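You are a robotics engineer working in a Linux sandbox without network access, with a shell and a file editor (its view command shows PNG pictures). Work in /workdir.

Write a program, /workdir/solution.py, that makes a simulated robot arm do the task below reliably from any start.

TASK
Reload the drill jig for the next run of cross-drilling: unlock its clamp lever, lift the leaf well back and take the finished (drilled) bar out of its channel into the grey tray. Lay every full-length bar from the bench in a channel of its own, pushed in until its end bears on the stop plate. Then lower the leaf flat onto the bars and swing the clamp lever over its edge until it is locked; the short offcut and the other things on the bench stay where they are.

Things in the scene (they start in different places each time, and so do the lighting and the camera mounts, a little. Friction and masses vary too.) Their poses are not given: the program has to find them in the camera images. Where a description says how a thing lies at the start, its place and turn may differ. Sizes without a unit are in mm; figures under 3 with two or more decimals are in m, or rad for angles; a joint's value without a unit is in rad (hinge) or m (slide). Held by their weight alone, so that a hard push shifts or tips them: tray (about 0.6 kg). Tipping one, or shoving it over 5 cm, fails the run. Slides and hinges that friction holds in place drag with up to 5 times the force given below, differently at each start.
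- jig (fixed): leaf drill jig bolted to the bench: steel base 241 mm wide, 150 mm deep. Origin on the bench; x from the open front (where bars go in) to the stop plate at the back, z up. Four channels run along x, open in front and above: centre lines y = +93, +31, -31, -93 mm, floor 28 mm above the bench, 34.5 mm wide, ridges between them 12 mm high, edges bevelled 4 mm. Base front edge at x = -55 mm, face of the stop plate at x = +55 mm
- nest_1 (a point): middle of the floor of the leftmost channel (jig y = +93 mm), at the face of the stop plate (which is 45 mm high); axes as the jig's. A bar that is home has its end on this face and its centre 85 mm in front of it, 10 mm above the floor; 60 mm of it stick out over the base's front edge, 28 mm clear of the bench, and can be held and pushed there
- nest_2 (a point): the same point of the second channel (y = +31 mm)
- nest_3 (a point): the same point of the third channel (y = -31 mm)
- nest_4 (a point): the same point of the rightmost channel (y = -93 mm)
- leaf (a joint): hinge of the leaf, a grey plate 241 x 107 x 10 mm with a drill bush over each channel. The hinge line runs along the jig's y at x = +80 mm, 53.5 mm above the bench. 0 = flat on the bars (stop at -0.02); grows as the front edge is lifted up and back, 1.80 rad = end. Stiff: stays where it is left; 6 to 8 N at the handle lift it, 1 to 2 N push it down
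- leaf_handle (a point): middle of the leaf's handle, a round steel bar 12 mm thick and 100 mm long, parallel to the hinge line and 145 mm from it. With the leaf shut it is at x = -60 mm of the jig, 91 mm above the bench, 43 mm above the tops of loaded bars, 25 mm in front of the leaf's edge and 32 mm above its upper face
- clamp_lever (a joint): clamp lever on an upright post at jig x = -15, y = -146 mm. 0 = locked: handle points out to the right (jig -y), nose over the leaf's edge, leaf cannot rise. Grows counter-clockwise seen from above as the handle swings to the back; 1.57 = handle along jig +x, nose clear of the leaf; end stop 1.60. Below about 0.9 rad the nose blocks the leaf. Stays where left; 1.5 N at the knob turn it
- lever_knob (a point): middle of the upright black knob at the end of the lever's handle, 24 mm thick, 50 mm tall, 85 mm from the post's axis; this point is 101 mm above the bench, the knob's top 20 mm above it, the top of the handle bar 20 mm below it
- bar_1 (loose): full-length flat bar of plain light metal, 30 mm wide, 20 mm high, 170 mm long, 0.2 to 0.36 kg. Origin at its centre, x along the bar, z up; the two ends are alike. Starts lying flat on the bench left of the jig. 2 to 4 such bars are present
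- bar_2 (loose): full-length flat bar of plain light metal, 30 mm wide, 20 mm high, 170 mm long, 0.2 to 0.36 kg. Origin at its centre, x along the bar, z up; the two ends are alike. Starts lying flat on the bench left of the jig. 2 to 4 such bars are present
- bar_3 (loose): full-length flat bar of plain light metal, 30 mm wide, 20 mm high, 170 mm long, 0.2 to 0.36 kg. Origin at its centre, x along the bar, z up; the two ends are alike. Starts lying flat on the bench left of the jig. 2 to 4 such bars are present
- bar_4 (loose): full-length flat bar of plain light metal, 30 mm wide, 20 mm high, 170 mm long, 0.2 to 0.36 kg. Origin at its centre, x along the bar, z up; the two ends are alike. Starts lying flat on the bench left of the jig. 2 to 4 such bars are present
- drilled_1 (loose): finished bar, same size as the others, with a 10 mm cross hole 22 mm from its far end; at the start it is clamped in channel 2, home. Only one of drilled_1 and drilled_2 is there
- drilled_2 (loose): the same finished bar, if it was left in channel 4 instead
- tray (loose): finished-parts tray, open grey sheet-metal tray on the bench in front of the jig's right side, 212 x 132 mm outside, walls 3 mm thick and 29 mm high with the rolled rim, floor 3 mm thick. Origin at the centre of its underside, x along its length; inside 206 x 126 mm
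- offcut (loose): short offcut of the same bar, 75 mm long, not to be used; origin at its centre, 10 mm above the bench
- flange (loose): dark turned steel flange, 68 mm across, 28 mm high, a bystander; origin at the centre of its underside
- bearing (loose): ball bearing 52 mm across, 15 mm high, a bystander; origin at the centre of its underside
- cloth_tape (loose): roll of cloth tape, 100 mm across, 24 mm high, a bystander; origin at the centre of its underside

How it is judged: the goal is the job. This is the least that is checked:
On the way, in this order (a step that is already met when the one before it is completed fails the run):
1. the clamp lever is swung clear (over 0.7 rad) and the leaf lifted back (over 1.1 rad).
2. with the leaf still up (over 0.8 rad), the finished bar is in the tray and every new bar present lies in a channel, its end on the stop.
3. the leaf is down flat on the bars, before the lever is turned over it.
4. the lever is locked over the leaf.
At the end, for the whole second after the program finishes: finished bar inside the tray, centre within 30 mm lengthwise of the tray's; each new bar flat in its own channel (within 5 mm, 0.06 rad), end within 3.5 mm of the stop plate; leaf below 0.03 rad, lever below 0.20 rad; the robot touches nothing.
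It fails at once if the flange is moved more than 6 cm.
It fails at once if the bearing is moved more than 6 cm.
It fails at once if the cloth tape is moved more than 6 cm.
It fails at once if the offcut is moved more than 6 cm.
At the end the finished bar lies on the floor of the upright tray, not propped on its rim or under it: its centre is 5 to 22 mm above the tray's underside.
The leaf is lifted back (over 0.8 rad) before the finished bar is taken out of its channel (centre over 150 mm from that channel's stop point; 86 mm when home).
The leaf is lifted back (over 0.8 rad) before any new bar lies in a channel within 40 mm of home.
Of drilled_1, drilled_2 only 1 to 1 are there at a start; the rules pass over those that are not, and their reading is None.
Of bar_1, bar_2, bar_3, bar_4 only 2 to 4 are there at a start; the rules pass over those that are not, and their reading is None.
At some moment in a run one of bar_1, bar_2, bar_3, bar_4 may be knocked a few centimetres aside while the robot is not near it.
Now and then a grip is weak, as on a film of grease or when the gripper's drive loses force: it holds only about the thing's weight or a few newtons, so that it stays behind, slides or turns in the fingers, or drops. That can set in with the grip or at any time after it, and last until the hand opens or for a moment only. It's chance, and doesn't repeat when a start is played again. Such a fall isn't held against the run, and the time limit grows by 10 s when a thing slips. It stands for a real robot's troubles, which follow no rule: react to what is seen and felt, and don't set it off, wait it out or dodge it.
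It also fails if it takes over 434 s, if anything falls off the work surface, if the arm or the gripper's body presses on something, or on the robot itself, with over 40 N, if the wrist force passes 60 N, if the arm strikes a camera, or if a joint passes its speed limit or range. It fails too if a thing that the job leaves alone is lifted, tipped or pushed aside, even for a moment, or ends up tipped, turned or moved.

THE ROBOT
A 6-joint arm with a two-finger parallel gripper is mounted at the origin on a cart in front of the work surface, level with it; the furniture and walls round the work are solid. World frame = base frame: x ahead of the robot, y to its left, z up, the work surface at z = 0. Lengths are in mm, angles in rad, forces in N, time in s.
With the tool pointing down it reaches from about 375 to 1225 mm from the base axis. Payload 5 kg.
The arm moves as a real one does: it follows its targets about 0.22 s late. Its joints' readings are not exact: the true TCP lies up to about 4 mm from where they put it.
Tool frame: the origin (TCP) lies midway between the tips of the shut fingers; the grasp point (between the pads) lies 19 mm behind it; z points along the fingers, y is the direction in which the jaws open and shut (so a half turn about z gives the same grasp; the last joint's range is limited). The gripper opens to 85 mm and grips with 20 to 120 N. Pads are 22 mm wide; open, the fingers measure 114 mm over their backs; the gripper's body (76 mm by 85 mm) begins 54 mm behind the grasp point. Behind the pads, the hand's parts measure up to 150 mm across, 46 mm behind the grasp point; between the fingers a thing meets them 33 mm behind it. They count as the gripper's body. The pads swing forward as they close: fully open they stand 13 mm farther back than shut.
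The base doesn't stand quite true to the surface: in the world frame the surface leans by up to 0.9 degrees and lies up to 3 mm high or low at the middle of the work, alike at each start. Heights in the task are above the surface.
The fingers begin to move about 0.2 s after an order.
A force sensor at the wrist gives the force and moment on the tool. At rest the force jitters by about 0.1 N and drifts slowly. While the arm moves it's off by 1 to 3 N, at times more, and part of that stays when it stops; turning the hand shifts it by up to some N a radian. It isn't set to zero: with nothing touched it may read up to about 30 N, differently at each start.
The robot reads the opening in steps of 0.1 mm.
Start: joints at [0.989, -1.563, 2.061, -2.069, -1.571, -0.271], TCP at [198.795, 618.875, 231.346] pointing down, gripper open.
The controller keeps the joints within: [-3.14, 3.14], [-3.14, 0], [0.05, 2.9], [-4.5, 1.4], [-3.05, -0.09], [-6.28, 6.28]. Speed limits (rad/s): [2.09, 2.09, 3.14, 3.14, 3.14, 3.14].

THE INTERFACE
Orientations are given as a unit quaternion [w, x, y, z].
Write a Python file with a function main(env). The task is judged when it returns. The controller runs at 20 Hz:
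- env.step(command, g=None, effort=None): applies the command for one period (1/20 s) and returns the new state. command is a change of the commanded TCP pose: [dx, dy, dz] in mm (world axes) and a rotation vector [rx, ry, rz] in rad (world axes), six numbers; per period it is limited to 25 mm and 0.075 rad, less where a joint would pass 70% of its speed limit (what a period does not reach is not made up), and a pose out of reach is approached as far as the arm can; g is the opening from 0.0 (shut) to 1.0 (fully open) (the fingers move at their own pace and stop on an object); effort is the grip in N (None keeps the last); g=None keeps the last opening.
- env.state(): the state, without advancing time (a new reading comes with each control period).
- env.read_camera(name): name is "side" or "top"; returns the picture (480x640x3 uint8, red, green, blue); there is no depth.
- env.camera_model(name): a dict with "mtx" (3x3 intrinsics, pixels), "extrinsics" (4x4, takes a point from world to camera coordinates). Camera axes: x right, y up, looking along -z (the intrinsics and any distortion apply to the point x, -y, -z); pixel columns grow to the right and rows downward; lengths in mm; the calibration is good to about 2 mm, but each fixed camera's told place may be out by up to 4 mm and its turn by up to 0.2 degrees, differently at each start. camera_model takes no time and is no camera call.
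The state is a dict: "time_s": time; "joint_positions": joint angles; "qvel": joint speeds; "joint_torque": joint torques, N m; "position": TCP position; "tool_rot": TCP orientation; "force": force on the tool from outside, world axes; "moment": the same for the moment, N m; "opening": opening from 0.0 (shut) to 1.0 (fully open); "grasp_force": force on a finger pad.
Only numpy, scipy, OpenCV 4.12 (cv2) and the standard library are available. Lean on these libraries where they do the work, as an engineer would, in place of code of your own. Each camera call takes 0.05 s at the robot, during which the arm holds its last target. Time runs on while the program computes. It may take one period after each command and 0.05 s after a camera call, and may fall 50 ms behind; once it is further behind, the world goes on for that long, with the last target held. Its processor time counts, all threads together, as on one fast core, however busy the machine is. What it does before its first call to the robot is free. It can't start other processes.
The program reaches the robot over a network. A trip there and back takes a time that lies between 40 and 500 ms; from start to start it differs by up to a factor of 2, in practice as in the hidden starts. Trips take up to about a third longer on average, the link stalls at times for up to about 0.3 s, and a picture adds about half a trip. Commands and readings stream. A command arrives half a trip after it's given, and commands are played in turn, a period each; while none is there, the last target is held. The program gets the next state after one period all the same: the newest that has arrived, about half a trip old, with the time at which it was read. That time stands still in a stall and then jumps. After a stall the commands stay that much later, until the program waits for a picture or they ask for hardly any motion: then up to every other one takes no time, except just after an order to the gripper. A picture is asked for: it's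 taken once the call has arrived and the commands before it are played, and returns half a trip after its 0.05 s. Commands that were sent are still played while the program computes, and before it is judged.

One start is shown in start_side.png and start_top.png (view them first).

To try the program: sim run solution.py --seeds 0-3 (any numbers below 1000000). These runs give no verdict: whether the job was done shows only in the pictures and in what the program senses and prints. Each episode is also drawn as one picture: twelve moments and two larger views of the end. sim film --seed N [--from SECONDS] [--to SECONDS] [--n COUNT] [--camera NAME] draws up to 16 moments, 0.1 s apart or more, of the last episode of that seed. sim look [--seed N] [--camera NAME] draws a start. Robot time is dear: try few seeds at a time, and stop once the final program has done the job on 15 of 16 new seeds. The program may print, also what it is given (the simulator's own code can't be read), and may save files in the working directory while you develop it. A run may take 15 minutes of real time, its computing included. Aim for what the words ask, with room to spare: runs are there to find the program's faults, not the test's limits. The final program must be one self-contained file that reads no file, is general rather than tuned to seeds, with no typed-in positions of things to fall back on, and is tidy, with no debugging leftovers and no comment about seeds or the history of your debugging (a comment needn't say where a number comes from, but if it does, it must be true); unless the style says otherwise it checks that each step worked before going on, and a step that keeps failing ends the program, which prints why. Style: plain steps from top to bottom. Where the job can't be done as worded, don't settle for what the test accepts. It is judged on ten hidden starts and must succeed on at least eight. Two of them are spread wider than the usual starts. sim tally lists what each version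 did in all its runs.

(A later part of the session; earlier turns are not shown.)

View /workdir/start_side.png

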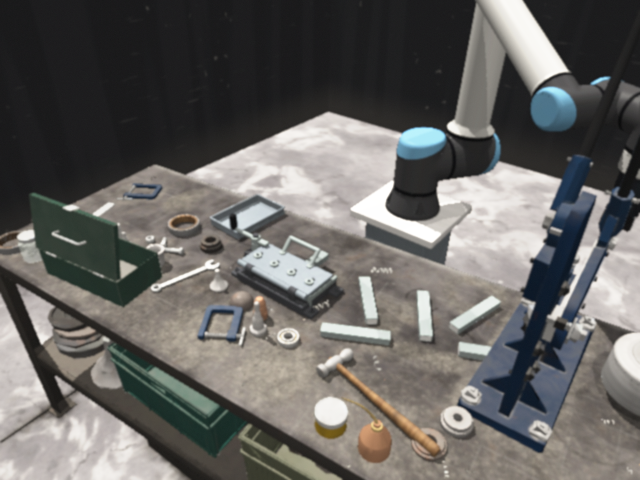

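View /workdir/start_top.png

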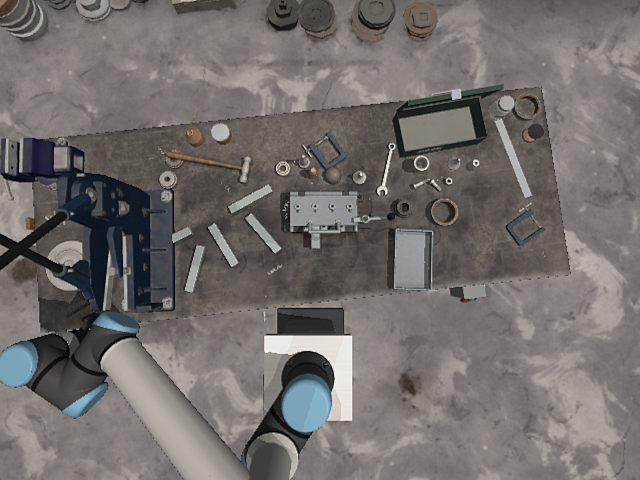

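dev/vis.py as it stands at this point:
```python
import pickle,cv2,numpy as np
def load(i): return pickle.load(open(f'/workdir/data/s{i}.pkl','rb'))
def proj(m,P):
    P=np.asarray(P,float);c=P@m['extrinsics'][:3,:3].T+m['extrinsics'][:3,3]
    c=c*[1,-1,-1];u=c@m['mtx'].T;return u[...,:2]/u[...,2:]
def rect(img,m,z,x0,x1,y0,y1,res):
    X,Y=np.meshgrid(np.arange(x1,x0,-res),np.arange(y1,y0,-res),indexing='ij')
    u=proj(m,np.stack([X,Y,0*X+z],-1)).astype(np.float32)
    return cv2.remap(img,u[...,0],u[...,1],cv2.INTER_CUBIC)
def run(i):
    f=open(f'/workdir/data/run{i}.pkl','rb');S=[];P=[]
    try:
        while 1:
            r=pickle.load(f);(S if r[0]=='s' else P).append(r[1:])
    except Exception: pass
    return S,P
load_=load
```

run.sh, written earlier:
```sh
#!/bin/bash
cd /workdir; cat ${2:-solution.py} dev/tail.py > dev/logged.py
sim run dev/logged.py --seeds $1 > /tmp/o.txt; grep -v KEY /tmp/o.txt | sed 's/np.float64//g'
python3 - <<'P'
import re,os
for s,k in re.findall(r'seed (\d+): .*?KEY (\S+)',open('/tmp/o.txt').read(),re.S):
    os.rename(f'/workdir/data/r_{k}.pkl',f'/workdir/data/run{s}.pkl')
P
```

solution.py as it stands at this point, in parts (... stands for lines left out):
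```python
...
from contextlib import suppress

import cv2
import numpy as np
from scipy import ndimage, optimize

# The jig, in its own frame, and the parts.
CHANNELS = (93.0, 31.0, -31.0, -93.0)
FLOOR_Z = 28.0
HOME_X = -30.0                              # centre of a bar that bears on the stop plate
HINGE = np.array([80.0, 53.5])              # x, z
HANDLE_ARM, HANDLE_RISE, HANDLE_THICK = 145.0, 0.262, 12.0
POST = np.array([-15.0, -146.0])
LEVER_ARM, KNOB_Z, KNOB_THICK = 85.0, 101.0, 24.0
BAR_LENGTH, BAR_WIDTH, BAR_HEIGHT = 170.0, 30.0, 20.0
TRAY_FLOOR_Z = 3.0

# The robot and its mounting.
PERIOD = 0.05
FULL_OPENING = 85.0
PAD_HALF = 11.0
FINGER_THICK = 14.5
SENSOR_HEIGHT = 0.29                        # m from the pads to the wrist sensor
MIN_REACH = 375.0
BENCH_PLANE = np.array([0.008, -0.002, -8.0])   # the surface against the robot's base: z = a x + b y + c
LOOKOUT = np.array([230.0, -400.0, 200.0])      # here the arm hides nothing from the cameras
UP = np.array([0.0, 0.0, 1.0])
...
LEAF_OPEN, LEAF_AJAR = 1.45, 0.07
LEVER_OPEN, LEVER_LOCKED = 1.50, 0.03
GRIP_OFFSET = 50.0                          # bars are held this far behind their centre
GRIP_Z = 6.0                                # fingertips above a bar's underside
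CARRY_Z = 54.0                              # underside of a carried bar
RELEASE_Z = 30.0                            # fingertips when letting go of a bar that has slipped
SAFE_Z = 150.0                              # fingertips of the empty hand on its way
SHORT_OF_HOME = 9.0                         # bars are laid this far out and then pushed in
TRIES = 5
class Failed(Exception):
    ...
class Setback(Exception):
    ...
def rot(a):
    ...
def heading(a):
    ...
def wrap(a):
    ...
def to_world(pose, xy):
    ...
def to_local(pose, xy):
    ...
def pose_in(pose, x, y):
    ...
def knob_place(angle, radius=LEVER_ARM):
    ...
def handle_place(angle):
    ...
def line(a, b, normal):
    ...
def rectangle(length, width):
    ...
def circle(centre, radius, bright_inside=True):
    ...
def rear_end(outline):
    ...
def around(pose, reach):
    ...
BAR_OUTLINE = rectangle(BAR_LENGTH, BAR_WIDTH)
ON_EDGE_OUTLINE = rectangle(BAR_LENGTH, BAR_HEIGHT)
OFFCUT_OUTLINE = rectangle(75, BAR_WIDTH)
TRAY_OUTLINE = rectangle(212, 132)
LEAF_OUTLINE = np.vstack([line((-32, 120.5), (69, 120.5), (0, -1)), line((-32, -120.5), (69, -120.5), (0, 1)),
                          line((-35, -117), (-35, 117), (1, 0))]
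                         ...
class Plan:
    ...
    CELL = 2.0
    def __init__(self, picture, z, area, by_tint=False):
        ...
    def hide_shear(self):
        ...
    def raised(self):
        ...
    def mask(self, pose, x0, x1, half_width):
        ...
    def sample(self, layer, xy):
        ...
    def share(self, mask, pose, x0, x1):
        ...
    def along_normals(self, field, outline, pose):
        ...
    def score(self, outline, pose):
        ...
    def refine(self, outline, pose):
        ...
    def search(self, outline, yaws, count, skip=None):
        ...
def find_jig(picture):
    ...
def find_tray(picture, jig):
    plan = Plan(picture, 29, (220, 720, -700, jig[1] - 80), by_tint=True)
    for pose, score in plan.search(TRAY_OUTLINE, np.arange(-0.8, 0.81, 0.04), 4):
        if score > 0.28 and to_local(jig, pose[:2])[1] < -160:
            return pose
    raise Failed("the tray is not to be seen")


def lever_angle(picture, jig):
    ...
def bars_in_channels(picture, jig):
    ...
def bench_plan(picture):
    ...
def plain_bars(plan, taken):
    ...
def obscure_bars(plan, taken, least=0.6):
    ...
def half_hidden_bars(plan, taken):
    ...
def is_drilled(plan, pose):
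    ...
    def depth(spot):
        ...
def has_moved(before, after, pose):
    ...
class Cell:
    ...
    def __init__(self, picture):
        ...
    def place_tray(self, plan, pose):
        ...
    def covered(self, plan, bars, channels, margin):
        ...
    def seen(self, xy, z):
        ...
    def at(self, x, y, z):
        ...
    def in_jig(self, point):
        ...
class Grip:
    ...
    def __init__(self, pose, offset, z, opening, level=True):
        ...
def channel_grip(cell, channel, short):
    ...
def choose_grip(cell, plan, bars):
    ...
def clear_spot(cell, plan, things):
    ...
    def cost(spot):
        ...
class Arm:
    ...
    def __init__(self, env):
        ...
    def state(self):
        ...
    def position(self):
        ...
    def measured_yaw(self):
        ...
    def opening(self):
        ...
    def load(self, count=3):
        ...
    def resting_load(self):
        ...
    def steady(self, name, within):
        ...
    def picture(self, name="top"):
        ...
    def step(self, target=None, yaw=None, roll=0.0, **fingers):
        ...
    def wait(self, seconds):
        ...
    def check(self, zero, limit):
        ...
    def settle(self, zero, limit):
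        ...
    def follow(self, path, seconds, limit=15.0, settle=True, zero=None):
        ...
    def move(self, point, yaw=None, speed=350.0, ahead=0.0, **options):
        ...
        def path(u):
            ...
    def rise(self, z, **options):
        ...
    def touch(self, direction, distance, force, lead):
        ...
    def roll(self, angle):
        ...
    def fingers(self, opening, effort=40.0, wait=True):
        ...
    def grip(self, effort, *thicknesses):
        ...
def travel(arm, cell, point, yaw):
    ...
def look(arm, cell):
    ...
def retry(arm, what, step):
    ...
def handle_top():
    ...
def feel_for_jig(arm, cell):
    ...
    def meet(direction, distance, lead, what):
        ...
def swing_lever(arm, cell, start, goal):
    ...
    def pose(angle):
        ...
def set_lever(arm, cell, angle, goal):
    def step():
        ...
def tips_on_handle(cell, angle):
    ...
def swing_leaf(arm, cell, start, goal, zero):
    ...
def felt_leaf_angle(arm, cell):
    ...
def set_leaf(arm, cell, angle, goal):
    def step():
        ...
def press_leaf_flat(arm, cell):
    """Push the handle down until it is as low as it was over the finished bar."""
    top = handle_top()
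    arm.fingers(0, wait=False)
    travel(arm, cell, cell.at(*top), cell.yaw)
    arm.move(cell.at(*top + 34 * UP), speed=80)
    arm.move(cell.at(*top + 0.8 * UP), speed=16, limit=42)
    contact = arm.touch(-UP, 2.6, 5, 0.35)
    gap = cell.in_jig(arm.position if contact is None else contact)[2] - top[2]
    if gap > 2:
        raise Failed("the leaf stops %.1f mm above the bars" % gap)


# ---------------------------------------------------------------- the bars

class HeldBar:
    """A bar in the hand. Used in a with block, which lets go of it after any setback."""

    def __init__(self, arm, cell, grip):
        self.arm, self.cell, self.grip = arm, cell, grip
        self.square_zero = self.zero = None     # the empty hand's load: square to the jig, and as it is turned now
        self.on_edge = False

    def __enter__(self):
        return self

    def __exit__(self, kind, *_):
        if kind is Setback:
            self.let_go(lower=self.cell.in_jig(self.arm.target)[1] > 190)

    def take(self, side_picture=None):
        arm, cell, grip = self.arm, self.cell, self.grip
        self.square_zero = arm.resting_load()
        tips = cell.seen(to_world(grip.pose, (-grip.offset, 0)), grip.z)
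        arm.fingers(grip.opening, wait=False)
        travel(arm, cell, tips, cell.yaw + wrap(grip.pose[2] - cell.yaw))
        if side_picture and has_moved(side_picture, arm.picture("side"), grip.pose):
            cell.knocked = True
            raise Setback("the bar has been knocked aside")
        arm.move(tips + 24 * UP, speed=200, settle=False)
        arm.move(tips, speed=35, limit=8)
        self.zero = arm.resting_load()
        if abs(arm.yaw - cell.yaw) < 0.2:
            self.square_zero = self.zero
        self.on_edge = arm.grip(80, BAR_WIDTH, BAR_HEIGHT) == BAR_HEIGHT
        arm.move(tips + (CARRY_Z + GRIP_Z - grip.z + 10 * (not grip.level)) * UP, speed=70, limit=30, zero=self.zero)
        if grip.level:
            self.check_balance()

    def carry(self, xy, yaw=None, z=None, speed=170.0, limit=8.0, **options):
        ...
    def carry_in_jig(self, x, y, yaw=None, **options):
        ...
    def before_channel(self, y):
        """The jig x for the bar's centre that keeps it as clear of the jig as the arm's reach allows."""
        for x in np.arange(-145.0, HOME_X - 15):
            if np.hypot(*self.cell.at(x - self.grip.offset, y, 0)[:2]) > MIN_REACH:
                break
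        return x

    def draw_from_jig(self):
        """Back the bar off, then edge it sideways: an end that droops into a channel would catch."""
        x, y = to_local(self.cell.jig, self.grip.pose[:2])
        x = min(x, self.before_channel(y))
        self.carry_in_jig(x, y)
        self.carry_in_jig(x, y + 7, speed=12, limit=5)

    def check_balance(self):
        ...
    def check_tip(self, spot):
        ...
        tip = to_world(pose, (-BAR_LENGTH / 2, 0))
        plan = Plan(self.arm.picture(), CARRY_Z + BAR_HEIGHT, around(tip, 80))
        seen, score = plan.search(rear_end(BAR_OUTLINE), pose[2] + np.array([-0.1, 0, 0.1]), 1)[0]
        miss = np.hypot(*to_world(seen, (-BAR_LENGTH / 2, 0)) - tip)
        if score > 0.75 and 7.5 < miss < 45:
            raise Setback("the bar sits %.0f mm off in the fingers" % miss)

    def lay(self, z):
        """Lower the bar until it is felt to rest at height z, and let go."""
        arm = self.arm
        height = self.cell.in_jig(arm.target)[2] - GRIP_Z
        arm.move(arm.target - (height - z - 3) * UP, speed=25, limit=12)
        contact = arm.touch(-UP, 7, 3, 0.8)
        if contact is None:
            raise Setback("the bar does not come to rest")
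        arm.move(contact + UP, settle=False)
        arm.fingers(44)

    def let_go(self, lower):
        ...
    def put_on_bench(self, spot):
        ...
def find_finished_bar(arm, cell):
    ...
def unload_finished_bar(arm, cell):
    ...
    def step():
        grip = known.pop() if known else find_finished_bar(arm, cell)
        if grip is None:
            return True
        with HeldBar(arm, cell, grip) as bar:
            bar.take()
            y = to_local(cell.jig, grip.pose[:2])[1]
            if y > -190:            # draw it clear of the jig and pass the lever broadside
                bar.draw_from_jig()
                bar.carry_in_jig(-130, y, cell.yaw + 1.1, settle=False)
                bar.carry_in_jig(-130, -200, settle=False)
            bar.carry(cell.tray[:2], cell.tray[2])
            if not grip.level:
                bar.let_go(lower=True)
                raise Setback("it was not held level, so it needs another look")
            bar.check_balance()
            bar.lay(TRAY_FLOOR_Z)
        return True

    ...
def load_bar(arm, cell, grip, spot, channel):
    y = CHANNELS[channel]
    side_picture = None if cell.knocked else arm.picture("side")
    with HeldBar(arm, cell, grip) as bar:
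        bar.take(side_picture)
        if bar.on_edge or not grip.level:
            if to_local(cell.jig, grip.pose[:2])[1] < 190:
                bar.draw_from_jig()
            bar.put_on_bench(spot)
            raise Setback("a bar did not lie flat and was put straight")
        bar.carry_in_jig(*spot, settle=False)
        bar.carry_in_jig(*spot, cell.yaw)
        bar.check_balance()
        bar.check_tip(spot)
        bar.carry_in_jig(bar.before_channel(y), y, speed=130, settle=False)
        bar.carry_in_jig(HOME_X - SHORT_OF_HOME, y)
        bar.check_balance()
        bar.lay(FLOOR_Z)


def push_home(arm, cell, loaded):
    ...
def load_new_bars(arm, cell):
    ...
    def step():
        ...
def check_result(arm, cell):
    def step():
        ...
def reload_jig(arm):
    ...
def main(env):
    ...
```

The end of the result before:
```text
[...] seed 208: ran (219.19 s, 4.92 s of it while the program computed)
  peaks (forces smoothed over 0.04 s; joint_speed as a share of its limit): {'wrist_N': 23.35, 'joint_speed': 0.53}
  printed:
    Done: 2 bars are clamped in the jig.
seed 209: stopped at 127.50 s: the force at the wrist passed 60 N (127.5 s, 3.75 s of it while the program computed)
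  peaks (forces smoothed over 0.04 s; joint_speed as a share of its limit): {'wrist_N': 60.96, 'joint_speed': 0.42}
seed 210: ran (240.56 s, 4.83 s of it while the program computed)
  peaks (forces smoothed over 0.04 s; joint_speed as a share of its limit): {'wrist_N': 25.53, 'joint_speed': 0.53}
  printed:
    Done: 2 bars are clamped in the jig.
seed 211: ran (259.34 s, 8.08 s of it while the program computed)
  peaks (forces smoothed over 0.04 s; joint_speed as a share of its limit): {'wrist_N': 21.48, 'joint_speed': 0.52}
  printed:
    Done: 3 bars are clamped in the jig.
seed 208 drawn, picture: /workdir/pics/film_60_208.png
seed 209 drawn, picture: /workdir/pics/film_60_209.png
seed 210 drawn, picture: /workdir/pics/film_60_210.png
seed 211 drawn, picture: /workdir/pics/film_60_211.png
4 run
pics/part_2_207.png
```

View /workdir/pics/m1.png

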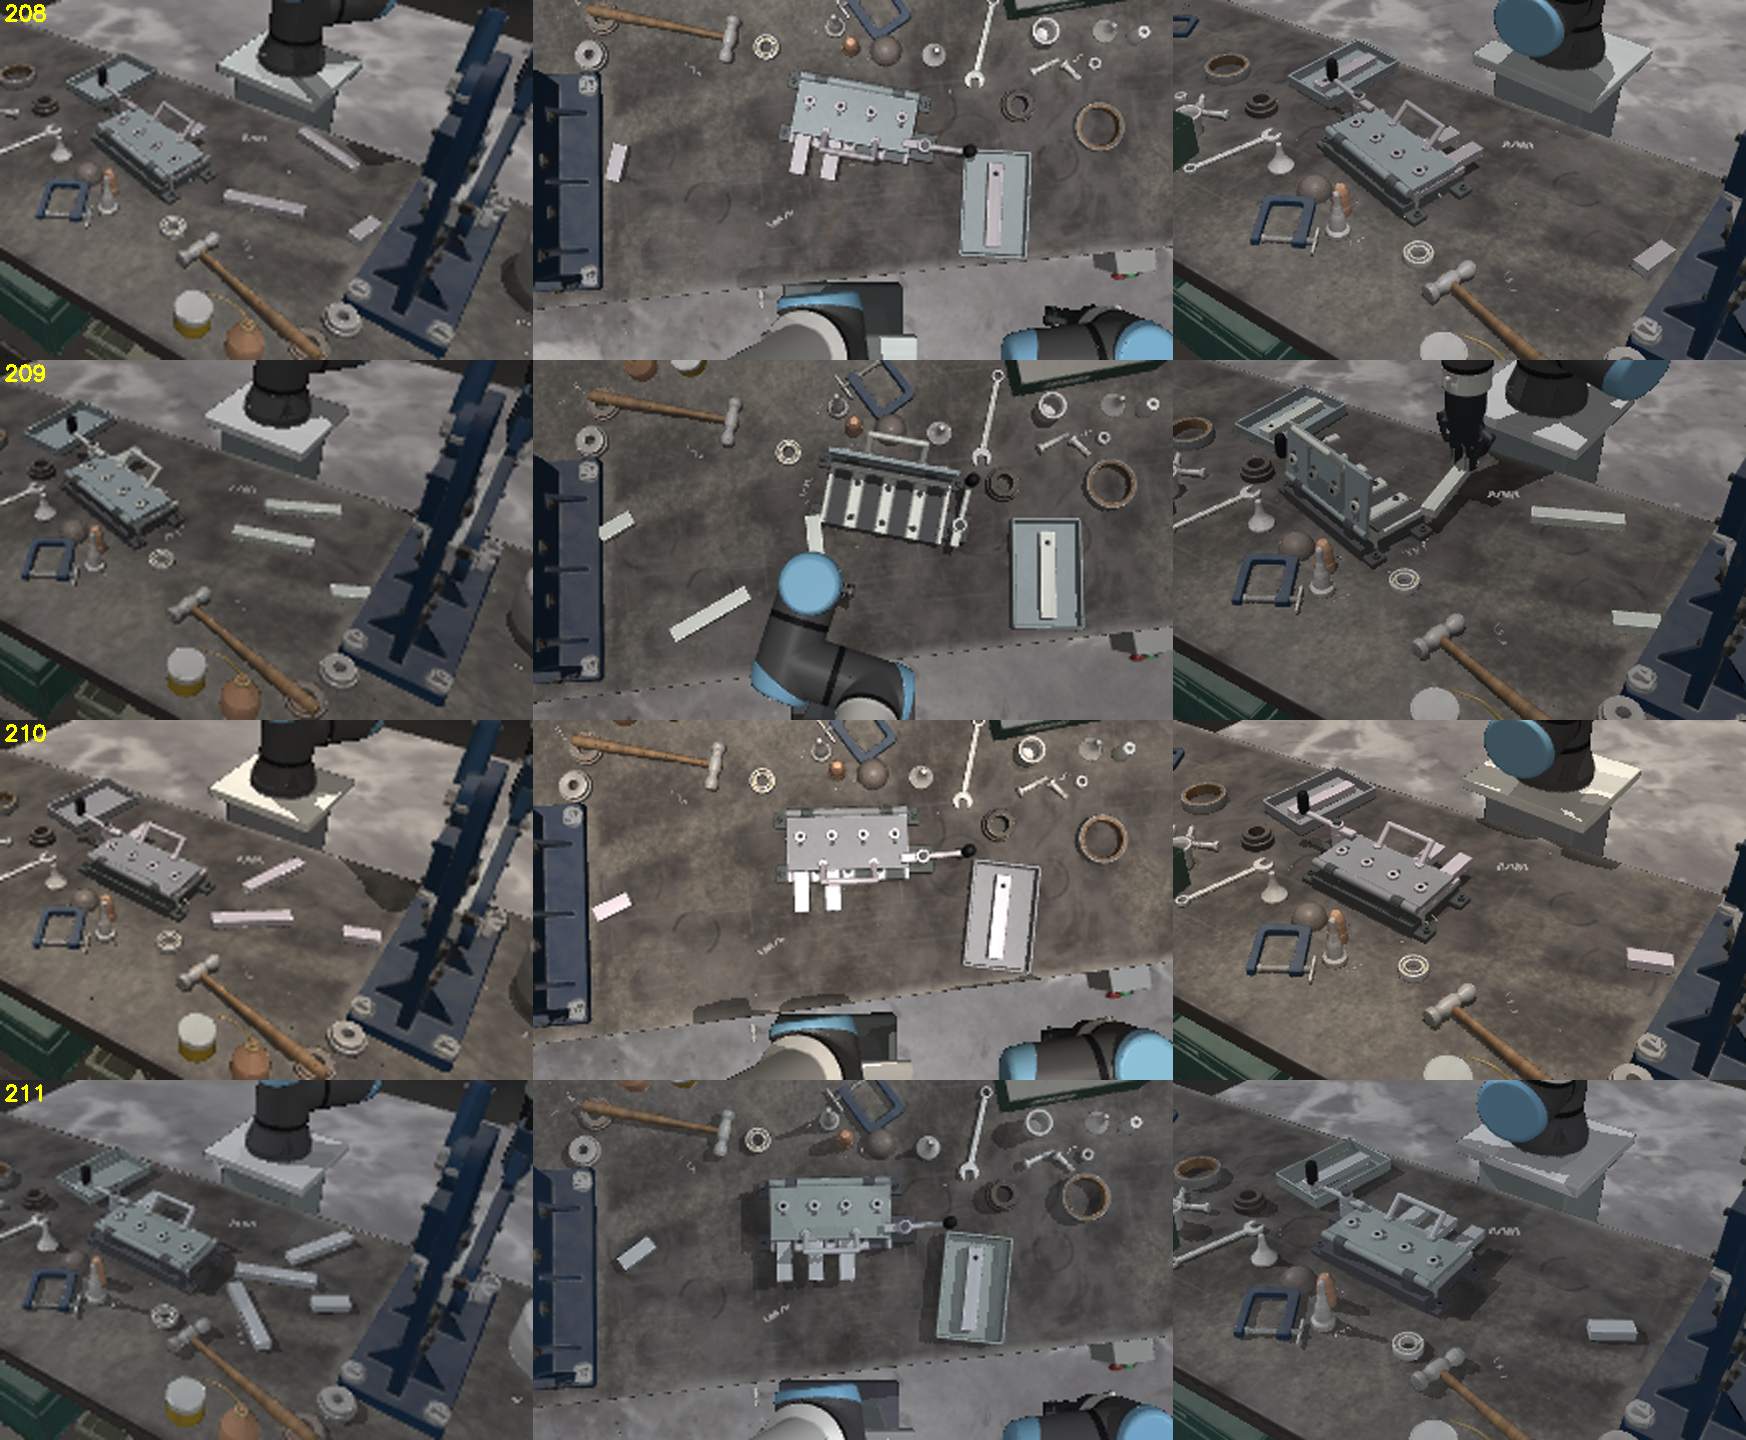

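```bash
cd /workdir && sim film --seed 209 --from 122.9 --to 127.5 --n 16 --camera side; python3 - <<'E'
import cv2,glob,os,numpy as np
for s,o in (('209','m2'),('207','m3')):
    f=max(glob.glob(f'pics/part_*_{s}.png'),key=os.path.getmtime);im=cv2.imread(f);print(im.shape)
    h,w=im.shape[0]//4,im.shape[1]//4
    T=[]
    for i in range(16):
        t=im[i//4*h:(i//4+1)*h,i%4*w:(i%4+1)*w];c=cv2.resize(t[int(h*.38):int(h*.75),int(w*.4):int(w*.8)],(450,312),interpolation=cv2.INTER_CUBIC);c[:16,:90]=t[:16,:90];T.append(c)
    cv2.imwrite(f'pics/{o}.png',np.vstack([np.hstack(T[i:i+4]) for i in range(0,16,4)]))
E
```

View /workdir/pics/m2.png

View /workdir/pics/m3.png

```text
picture: /workdir/pics/part_3_209.png
(900, 1200, 3)
(900, 1200, 3)
```

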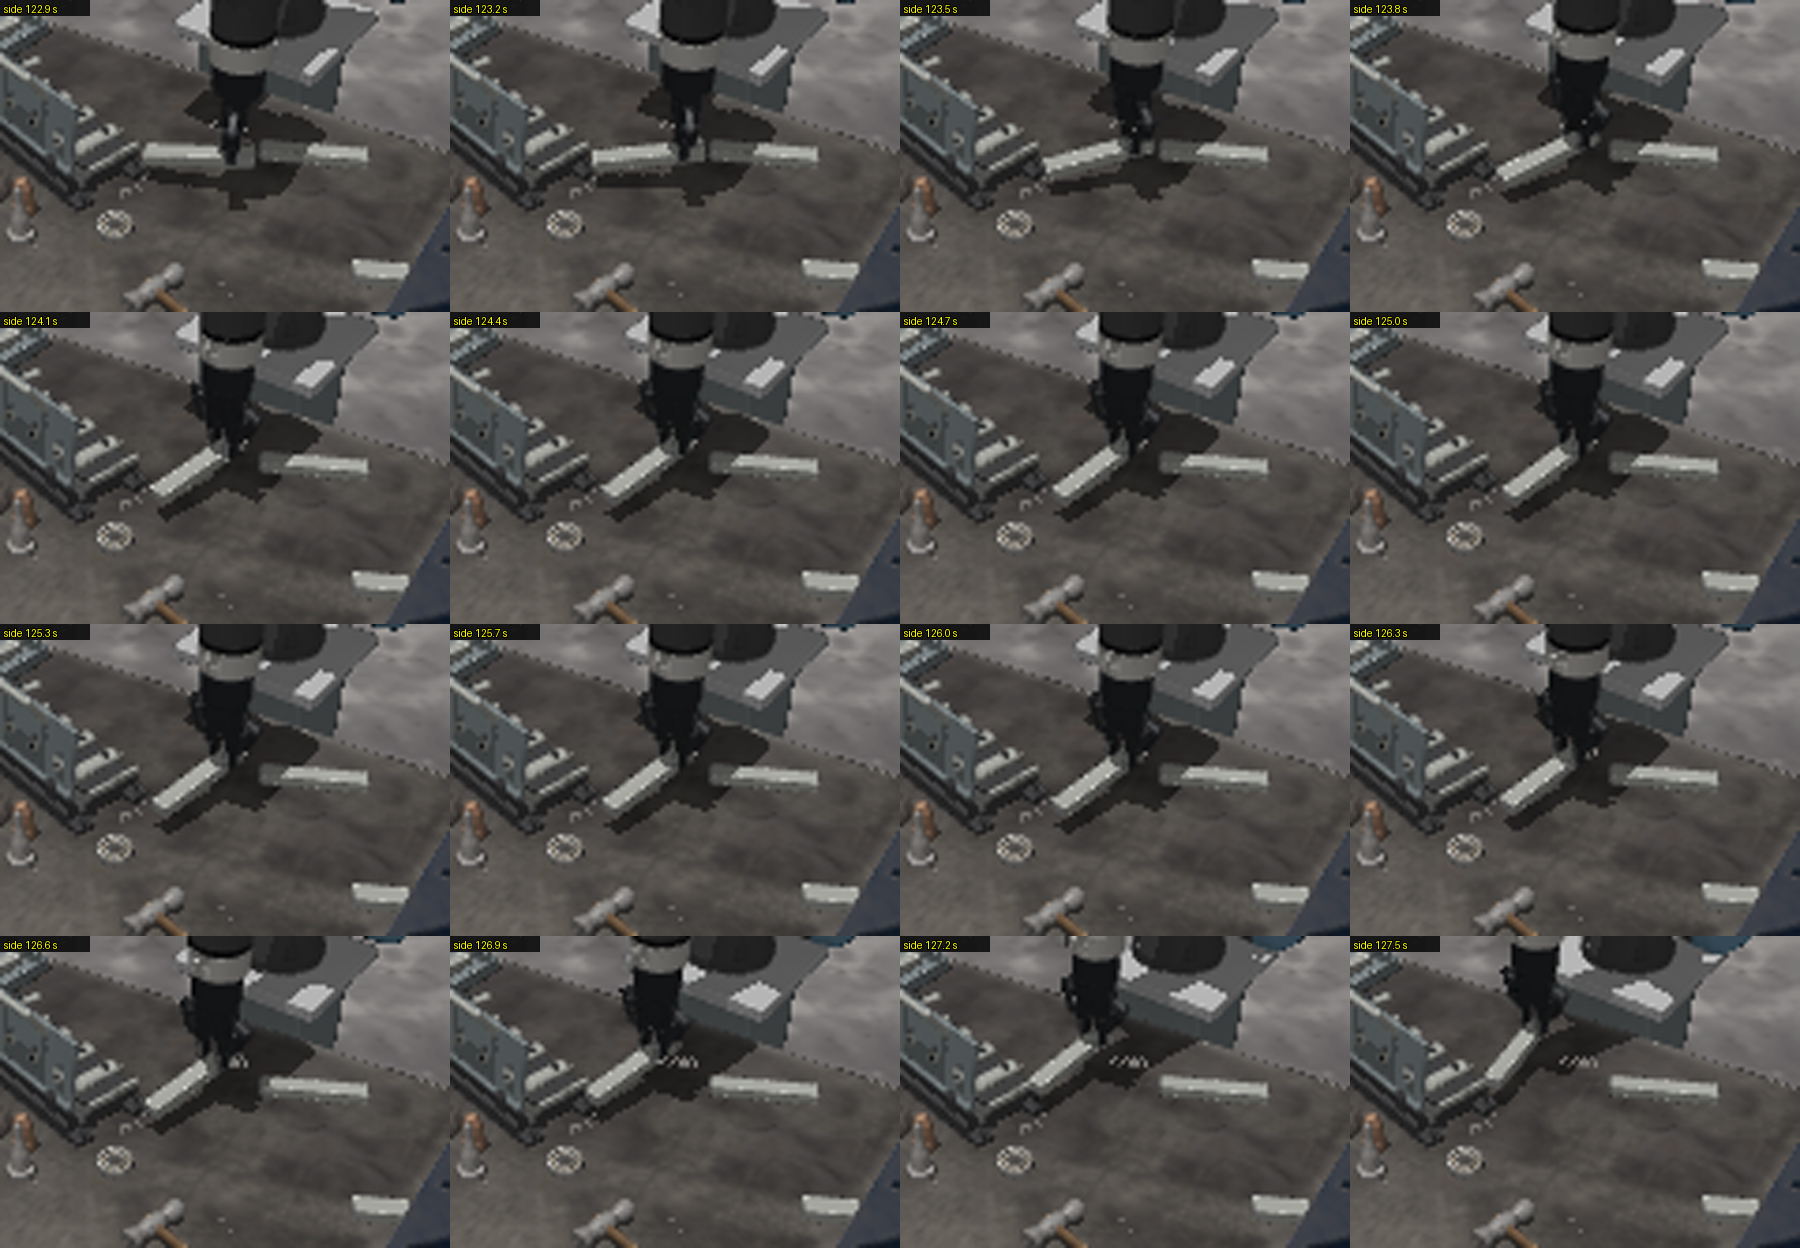

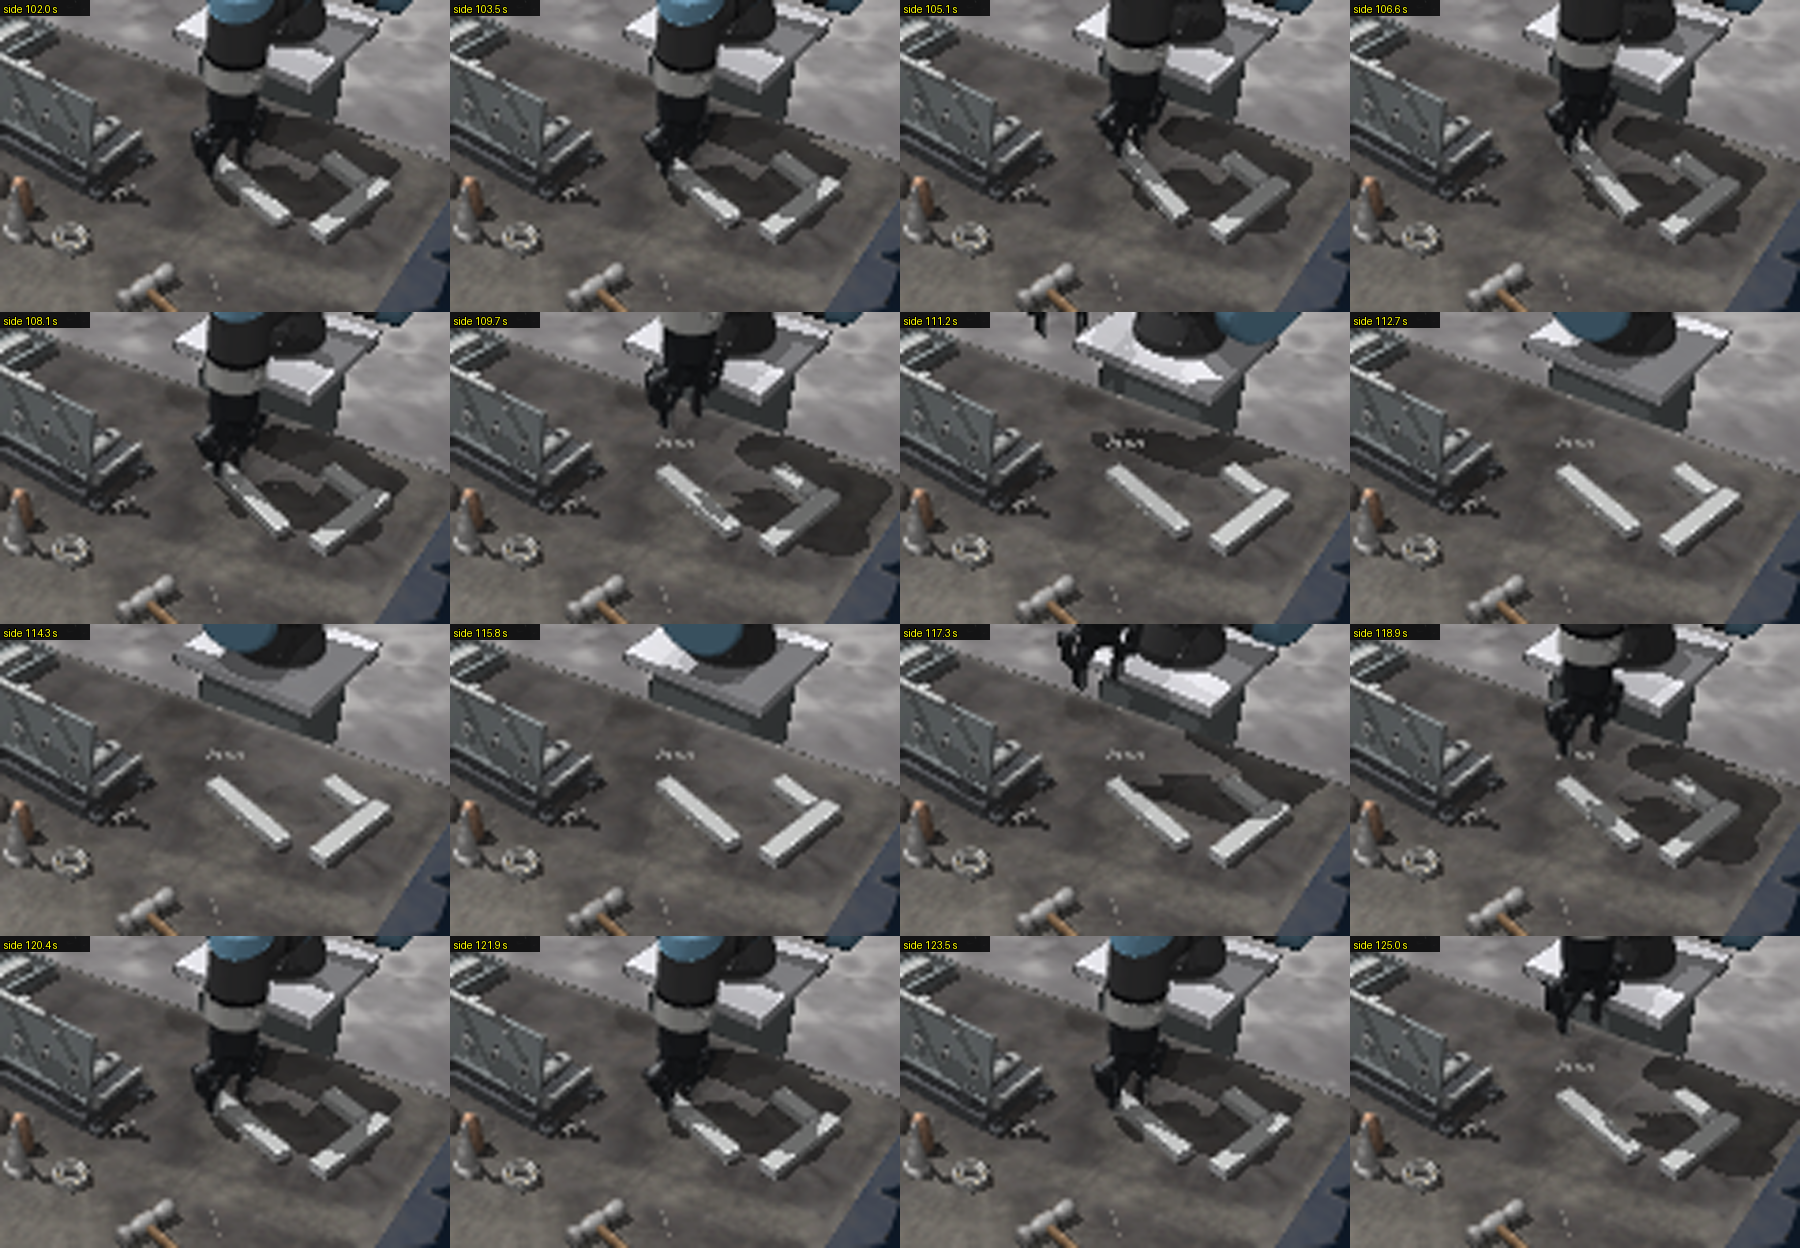

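```bash
cd /workdir && cat > dev/zoom.py <<'E'
import cv2,glob,os,numpy as np,sys
f=max(glob.glob(f'pics/part_*_{sys.argv[1]}.png'),key=os.path.getmtime);im=cv2.imread(f)
h,w=im.shape[0]//4,im.shape[1]//4;x=float(sys.argv[2]) if len(sys.argv)>2 else .4
T=[]
for i in range(16):
    t=im[i//4*h:(i//4+1)*h,i%4*w:(i%4+1)*w];c=cv2.resize(t[int(h*.38):int(h*.75),int(w*x):int(w*(x+.4))],(450,312),interpolation=cv2.INTER_CUBIC);c[:16,:90]=t[:16,:90];T.append(c)
cv2.imwrite('pics/m2.png',np.vstack([np.hstack(T[i:i+4]) for i in range(0,16,4)]))
E
sim film --seed 209 --from 118.5 --to 123 --n 16 --camera side; python3 dev/zoom.py 209
cat > dev/t10.py <<'E'
import sys;sys.path[:0]=['dev','.']
from vis import *; from solution import *
import multiprocessing as mp
np.set_printoptions(precision=2,suppress=True,linewidth=200)
cv2.setNumThreads(1)
def f(i):
    d=load_(i);pic=d['top'],d['top_m'];j=find_jig(pic);t=find_tray(pic,j)
    xs=[next(x for x in np.arange(-170.,0) if np.hypot(*to_world(j,(x-50,y)))>375) for y in CHANNELS]
    return np.r_[j,to_local(j,t[:2]),t[2]-j[2],xs]
with mp.Pool(4) as P: R=np.array(P.map(f,list(range(16))+list(range(100,164))))
print(np.percentile(R,[0,10,25,50,75,90,100],axis=0))
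E
OMP_NUM_THREADS=1 python3 dev/t10.py
```

View /workdir/pics/m2.png

```text
picture: /workdir/pics/part_4_209.png
[[ 531.19 -110.38   -0.19 -187.52 -357.27   -0.21 -170.   -170.   -170.   -170.  ]
 [ 552.2   -91.26   -0.17 -170.19 -338.39   -0.17 -170.   -169.1  -170.   -170.  ]
 [ 561.97  -72.91   -0.12 -156.71 -329.87   -0.05 -170.   -162.25 -164.25 -170.  ]
 [ 571.3   -43.76   -0.02 -124.7  -306.93    0.05 -158.5  -152.5  -153.   -164.  ]
 [ 580.65    5.54    0.05  -99.41 -283.54    0.14 -139.   -141.   -144.   -153.75]
 [ 585.04   35.59    0.11  -80.47 -268.07    0.2  -128.   -129.8  -135.   -134.9 ]
 [ 606.62   74.72    0.15  -41.68 -248.22    0.3  -109.   -116.   -104.   -101.  ]]
```

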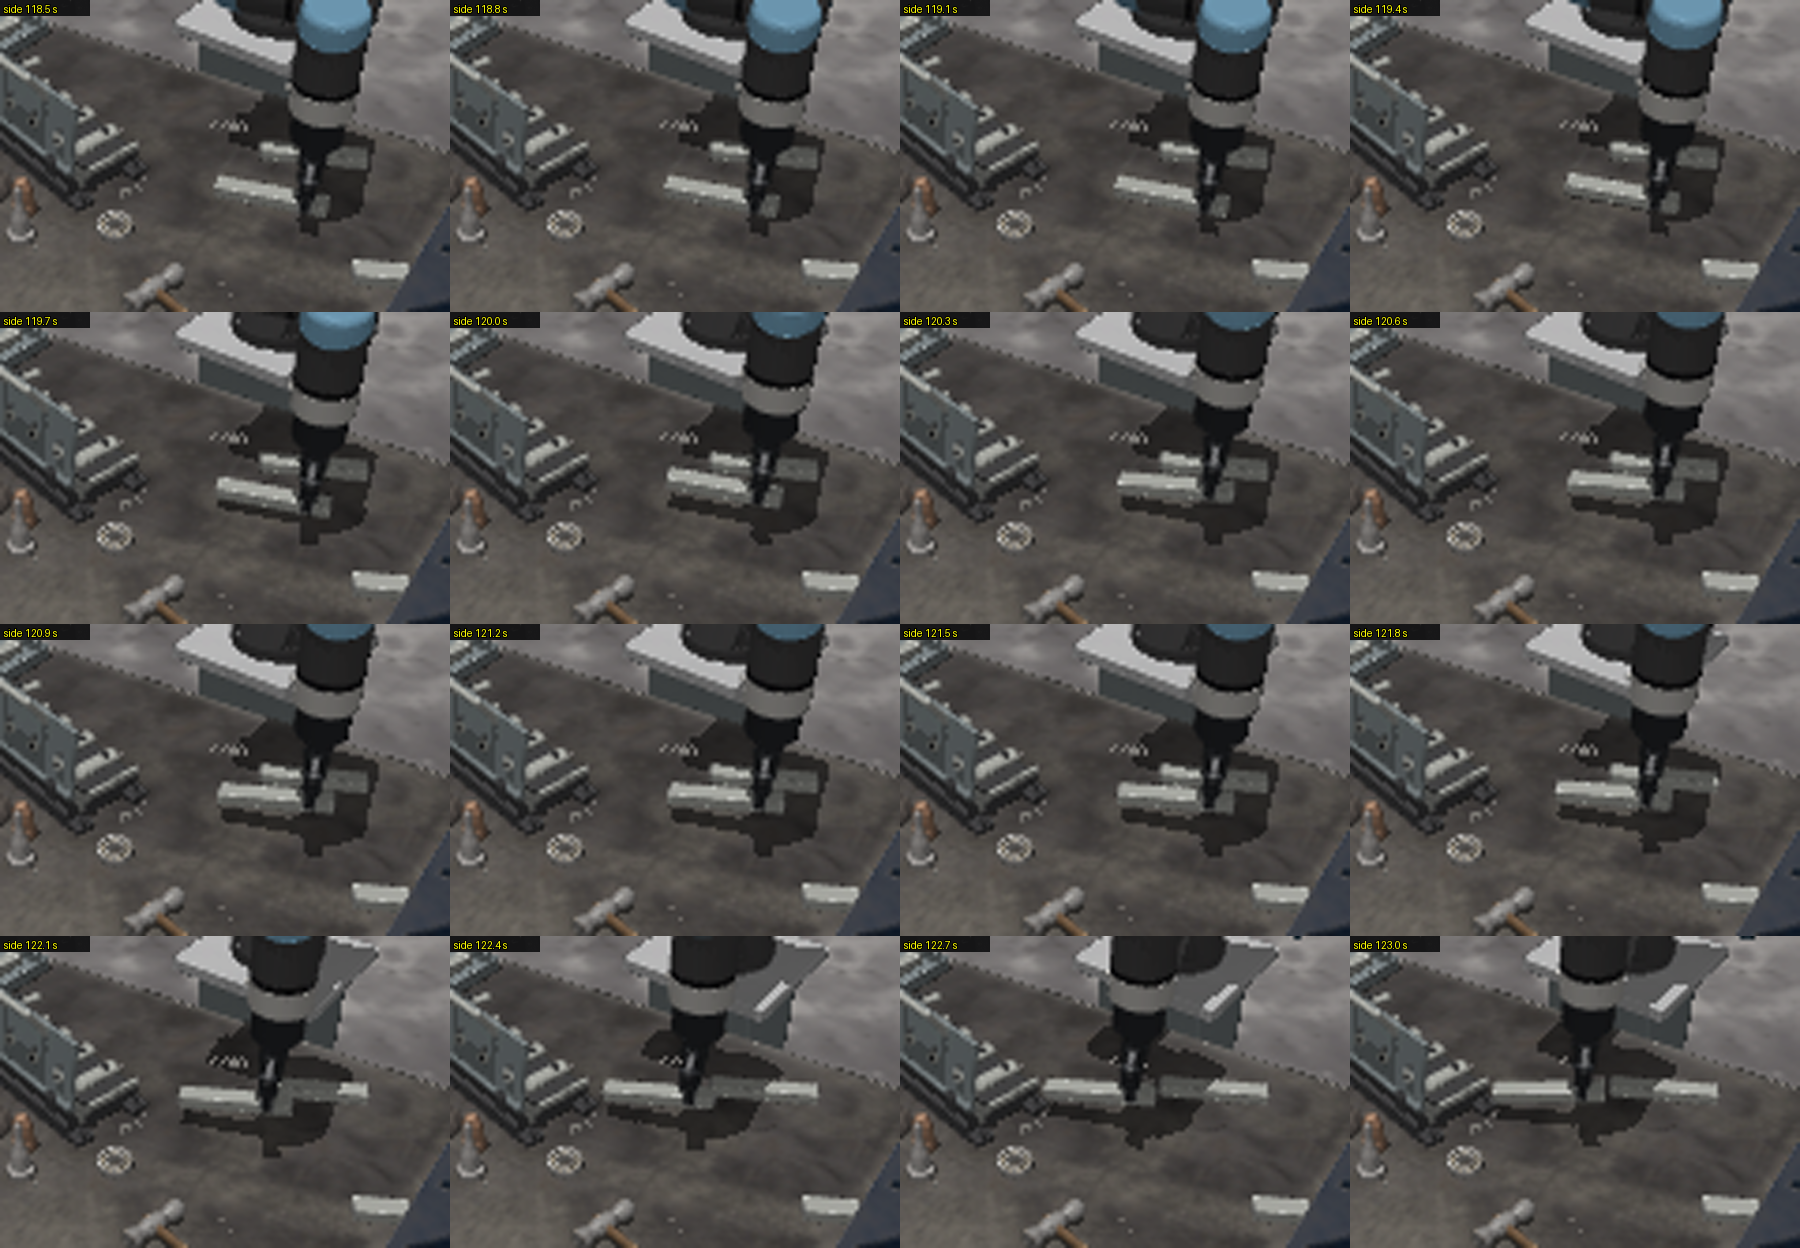

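```bash
cd /workdir && cp solution.py dev/v_200.py && python3 - <<'E'
s=open('solution.py').read()
def rep(a,b):
    global s
    assert s.count(a)==1,a
    s=s.replace(a,b)
rep("FLOOR_Z = 28.0\n","FLOOR_Z, RIDGE_Z = 28.0, 40.0\n")
rep("TRAY_FLOOR_Z = 3.0\n","TRAY_FLOOR_Z, TRAY_RIM_Z = 3.0, 29.0\n")
rep("Plan(picture, 29, (220","Plan(picture, TRAY_RIM_Z, (220")
rep('''    """A bar in the hand. Used in a with block, which lets go of it after any setback."""
''','''    """A bar in the hand. Used in a with block, which lets go of it after any setback.

    A bar can droop in the fingers without that being felt, but no lower than the bench. So it is
    carried low, and only lifted, by the height of the obstacle, just before it crosses the jig or the tray's rim.
    """
''')
rep("np.arange(-145.0, HOME_X - 15)","np.arange(-150.0, HOME_X - 15)")
rep('''    def draw_from_jig(self):
''','''    def bring_over_channel(self, y):
        """From the left of the jig, along its front if the arm's reach leaves room there, and in."""
        x = max(self.before_channel(on_the_way) for on_the_way in np.linspace(180, y, 6))
        self.carry_in_jig(x, 180, settle=False)
        if x + BAR_LENGTH / 2 < FRONT_X - 4:
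            self.carry_in_jig(x, y, settle=False)
        self.arm.rise(self.arm.target[2] + RIDGE_Z + 4, speed=100, settle=False)
        self.carry_in_jig(x, y, settle=False)
        self.carry_in_jig(HOME_X - SHORT_OF_HOME, y, settle=False)

    def draw_from_jig(self):
''')
rep("HOME_X = -30.0  ","FRONT_X = -55.0\nHOME_X = -30.0  ")
rep('''    def lay(self, z):
        """Lower the bar until it is felt to rest at height z, and let go."""''','''    def lay(self, z, feel):
        """Lower the bar to height z, feeling for the last few mm until it rests, and let go."""''')
rep("(height - z - 3) * UP, speed=25, limit=12)\n        contact = arm.touch(-UP, 7, 3, 0.8)","(height - z - feel) * UP, speed=40, limit=15)\n        contact = arm.touch(-UP, feel + 4, 3, 0.8)")
rep("bar.lay(TRAY_FLOOR_Z)","bar.lay(TRAY_FLOOR_Z, feel=6)")
rep("""                bar.carry_in_jig(-130, -200, settle=False)
""","""                bar.carry_in_jig(-130, -150, settle=False)
                bar.carry_in_jig(-130, -200, z=CARRY_Z + TRAY_RIM_Z + 4, settle=False)
""")
rep("""        bar.carry_in_jig(bar.before_channel(y), y, speed=130, settle=False)
        bar.carry_in_jig(HOME_X - SHORT_OF_HOME, y)
        bar.check_balance()
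        bar.lay(FLOOR_Z)
""","""        bar.bring_over_channel(CHANNELS[channel])
        bar.lay(FLOOR_Z, feel=3)
""")
rep("""    y = CHANNELS[channel]
    side_picture""","""    side_picture""")
open('solution.py','w').write(s)
E
cat > dev/droop.py <<'E'


TRIES = 12
_n = [0]
def _pitch(arm, a):
    for part in np.diff(0.5 - 0.5 * np.cos(np.linspace(0, np.pi, 16))):
        arm.recent.append(arm.env.step([0, 0, 0, *(part * a * heading(arm.yaw + np.pi / 2)), 0]))
    arm.wait(0.7)
_grip, _take, _cb = Arm.grip, HeldBar.take, HeldBar.check_balance
def grip(arm, effort, *t):
    arm.dr = 0
    if effort == 80 and _n[0] < 3:
        arm.dr = (0.15, 0.36, 0.22)[_n[0]]; _n[0] += 1
        _pitch(arm, -arm.dr)
    return _grip(arm, effort, *t)
def take(self, *a):
    HeldBar.check_balance = lambda s: None
    try:
        _take(self, *a)
        if _n[0] == 1 and self.arm.dr:
            pass
    finally:
        HeldBar.check_balance = _cb
        if getattr(self.arm, 'dr', 0):
            print('DROOP', self.arm.dr, self.arm.state['time_s']); _pitch(self.arm, self.arm.dr); self.arm.dr = 0
Arm.grip, HeldBar.take = grip, take
_sl = set_leaf
def set_leaf(a, c, x, g):
    if g < 1: raise Failed('test over')
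    _sl(a, c, x, g)
E
awk 'length>120{print FILENAME": "FNR}' solution.py; cat solution.py dev/droop.py > dev/drooped.py; dev/run.sh 208-210 dev/drooped.py
```

```text
seed 208: ran (209.62 s, 5.57 s of it while the program computed)
  peaks (forces smoothed over 0.04 s; joint_speed as a share of its limit): {'wrist_N': 26.34, 'joint_speed': 0.44}
  printed:
    DROOP 0.15 74.9917
    DROOP 0.36 111.325
    120 s, loading the new bars: the bar sits 11 mm off in the fingers
    DROOP 0.22 137.1
    Stopped: test over
seed 209: ran (229.37 s, 6.33 s of it while the program computed)
  peaks (forces smoothed over 0.04 s; joint_speed as a share of its limit): {'wrist_N': 24.38, 'joint_speed': 0.44}
  printed:
    DROOP 0.15 89.3917
    DROOP 0.36 126.4667
    129 s, loading the new bars: the grip gave way
    DROOP 0.22 148.975
    Stopped: test over
seed 210: ran (232.3 s, 6.08 s of it while the program computed)
  peaks (forces smoothed over 0.04 s; joint_speed as a share of its limit): {'wrist_N': 26.37, 'joint_speed': 0.43}
  printed:
    DROOP 0.15 86.9333
    DROOP 0.36 126.8167
    136 s, loading the new bars: the bar sits 12 mm off in the fingers
    DROOP 0.22 154.35
    Stopped: test over
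seed 208 drawn, picture: /workdir/pics/film_63_208.png
seed 209 drawn, picture: /workdir/pics/film_63_209.png
seed 210 drawn, picture: /workdir/pics/film_63_210.png
3 run
```

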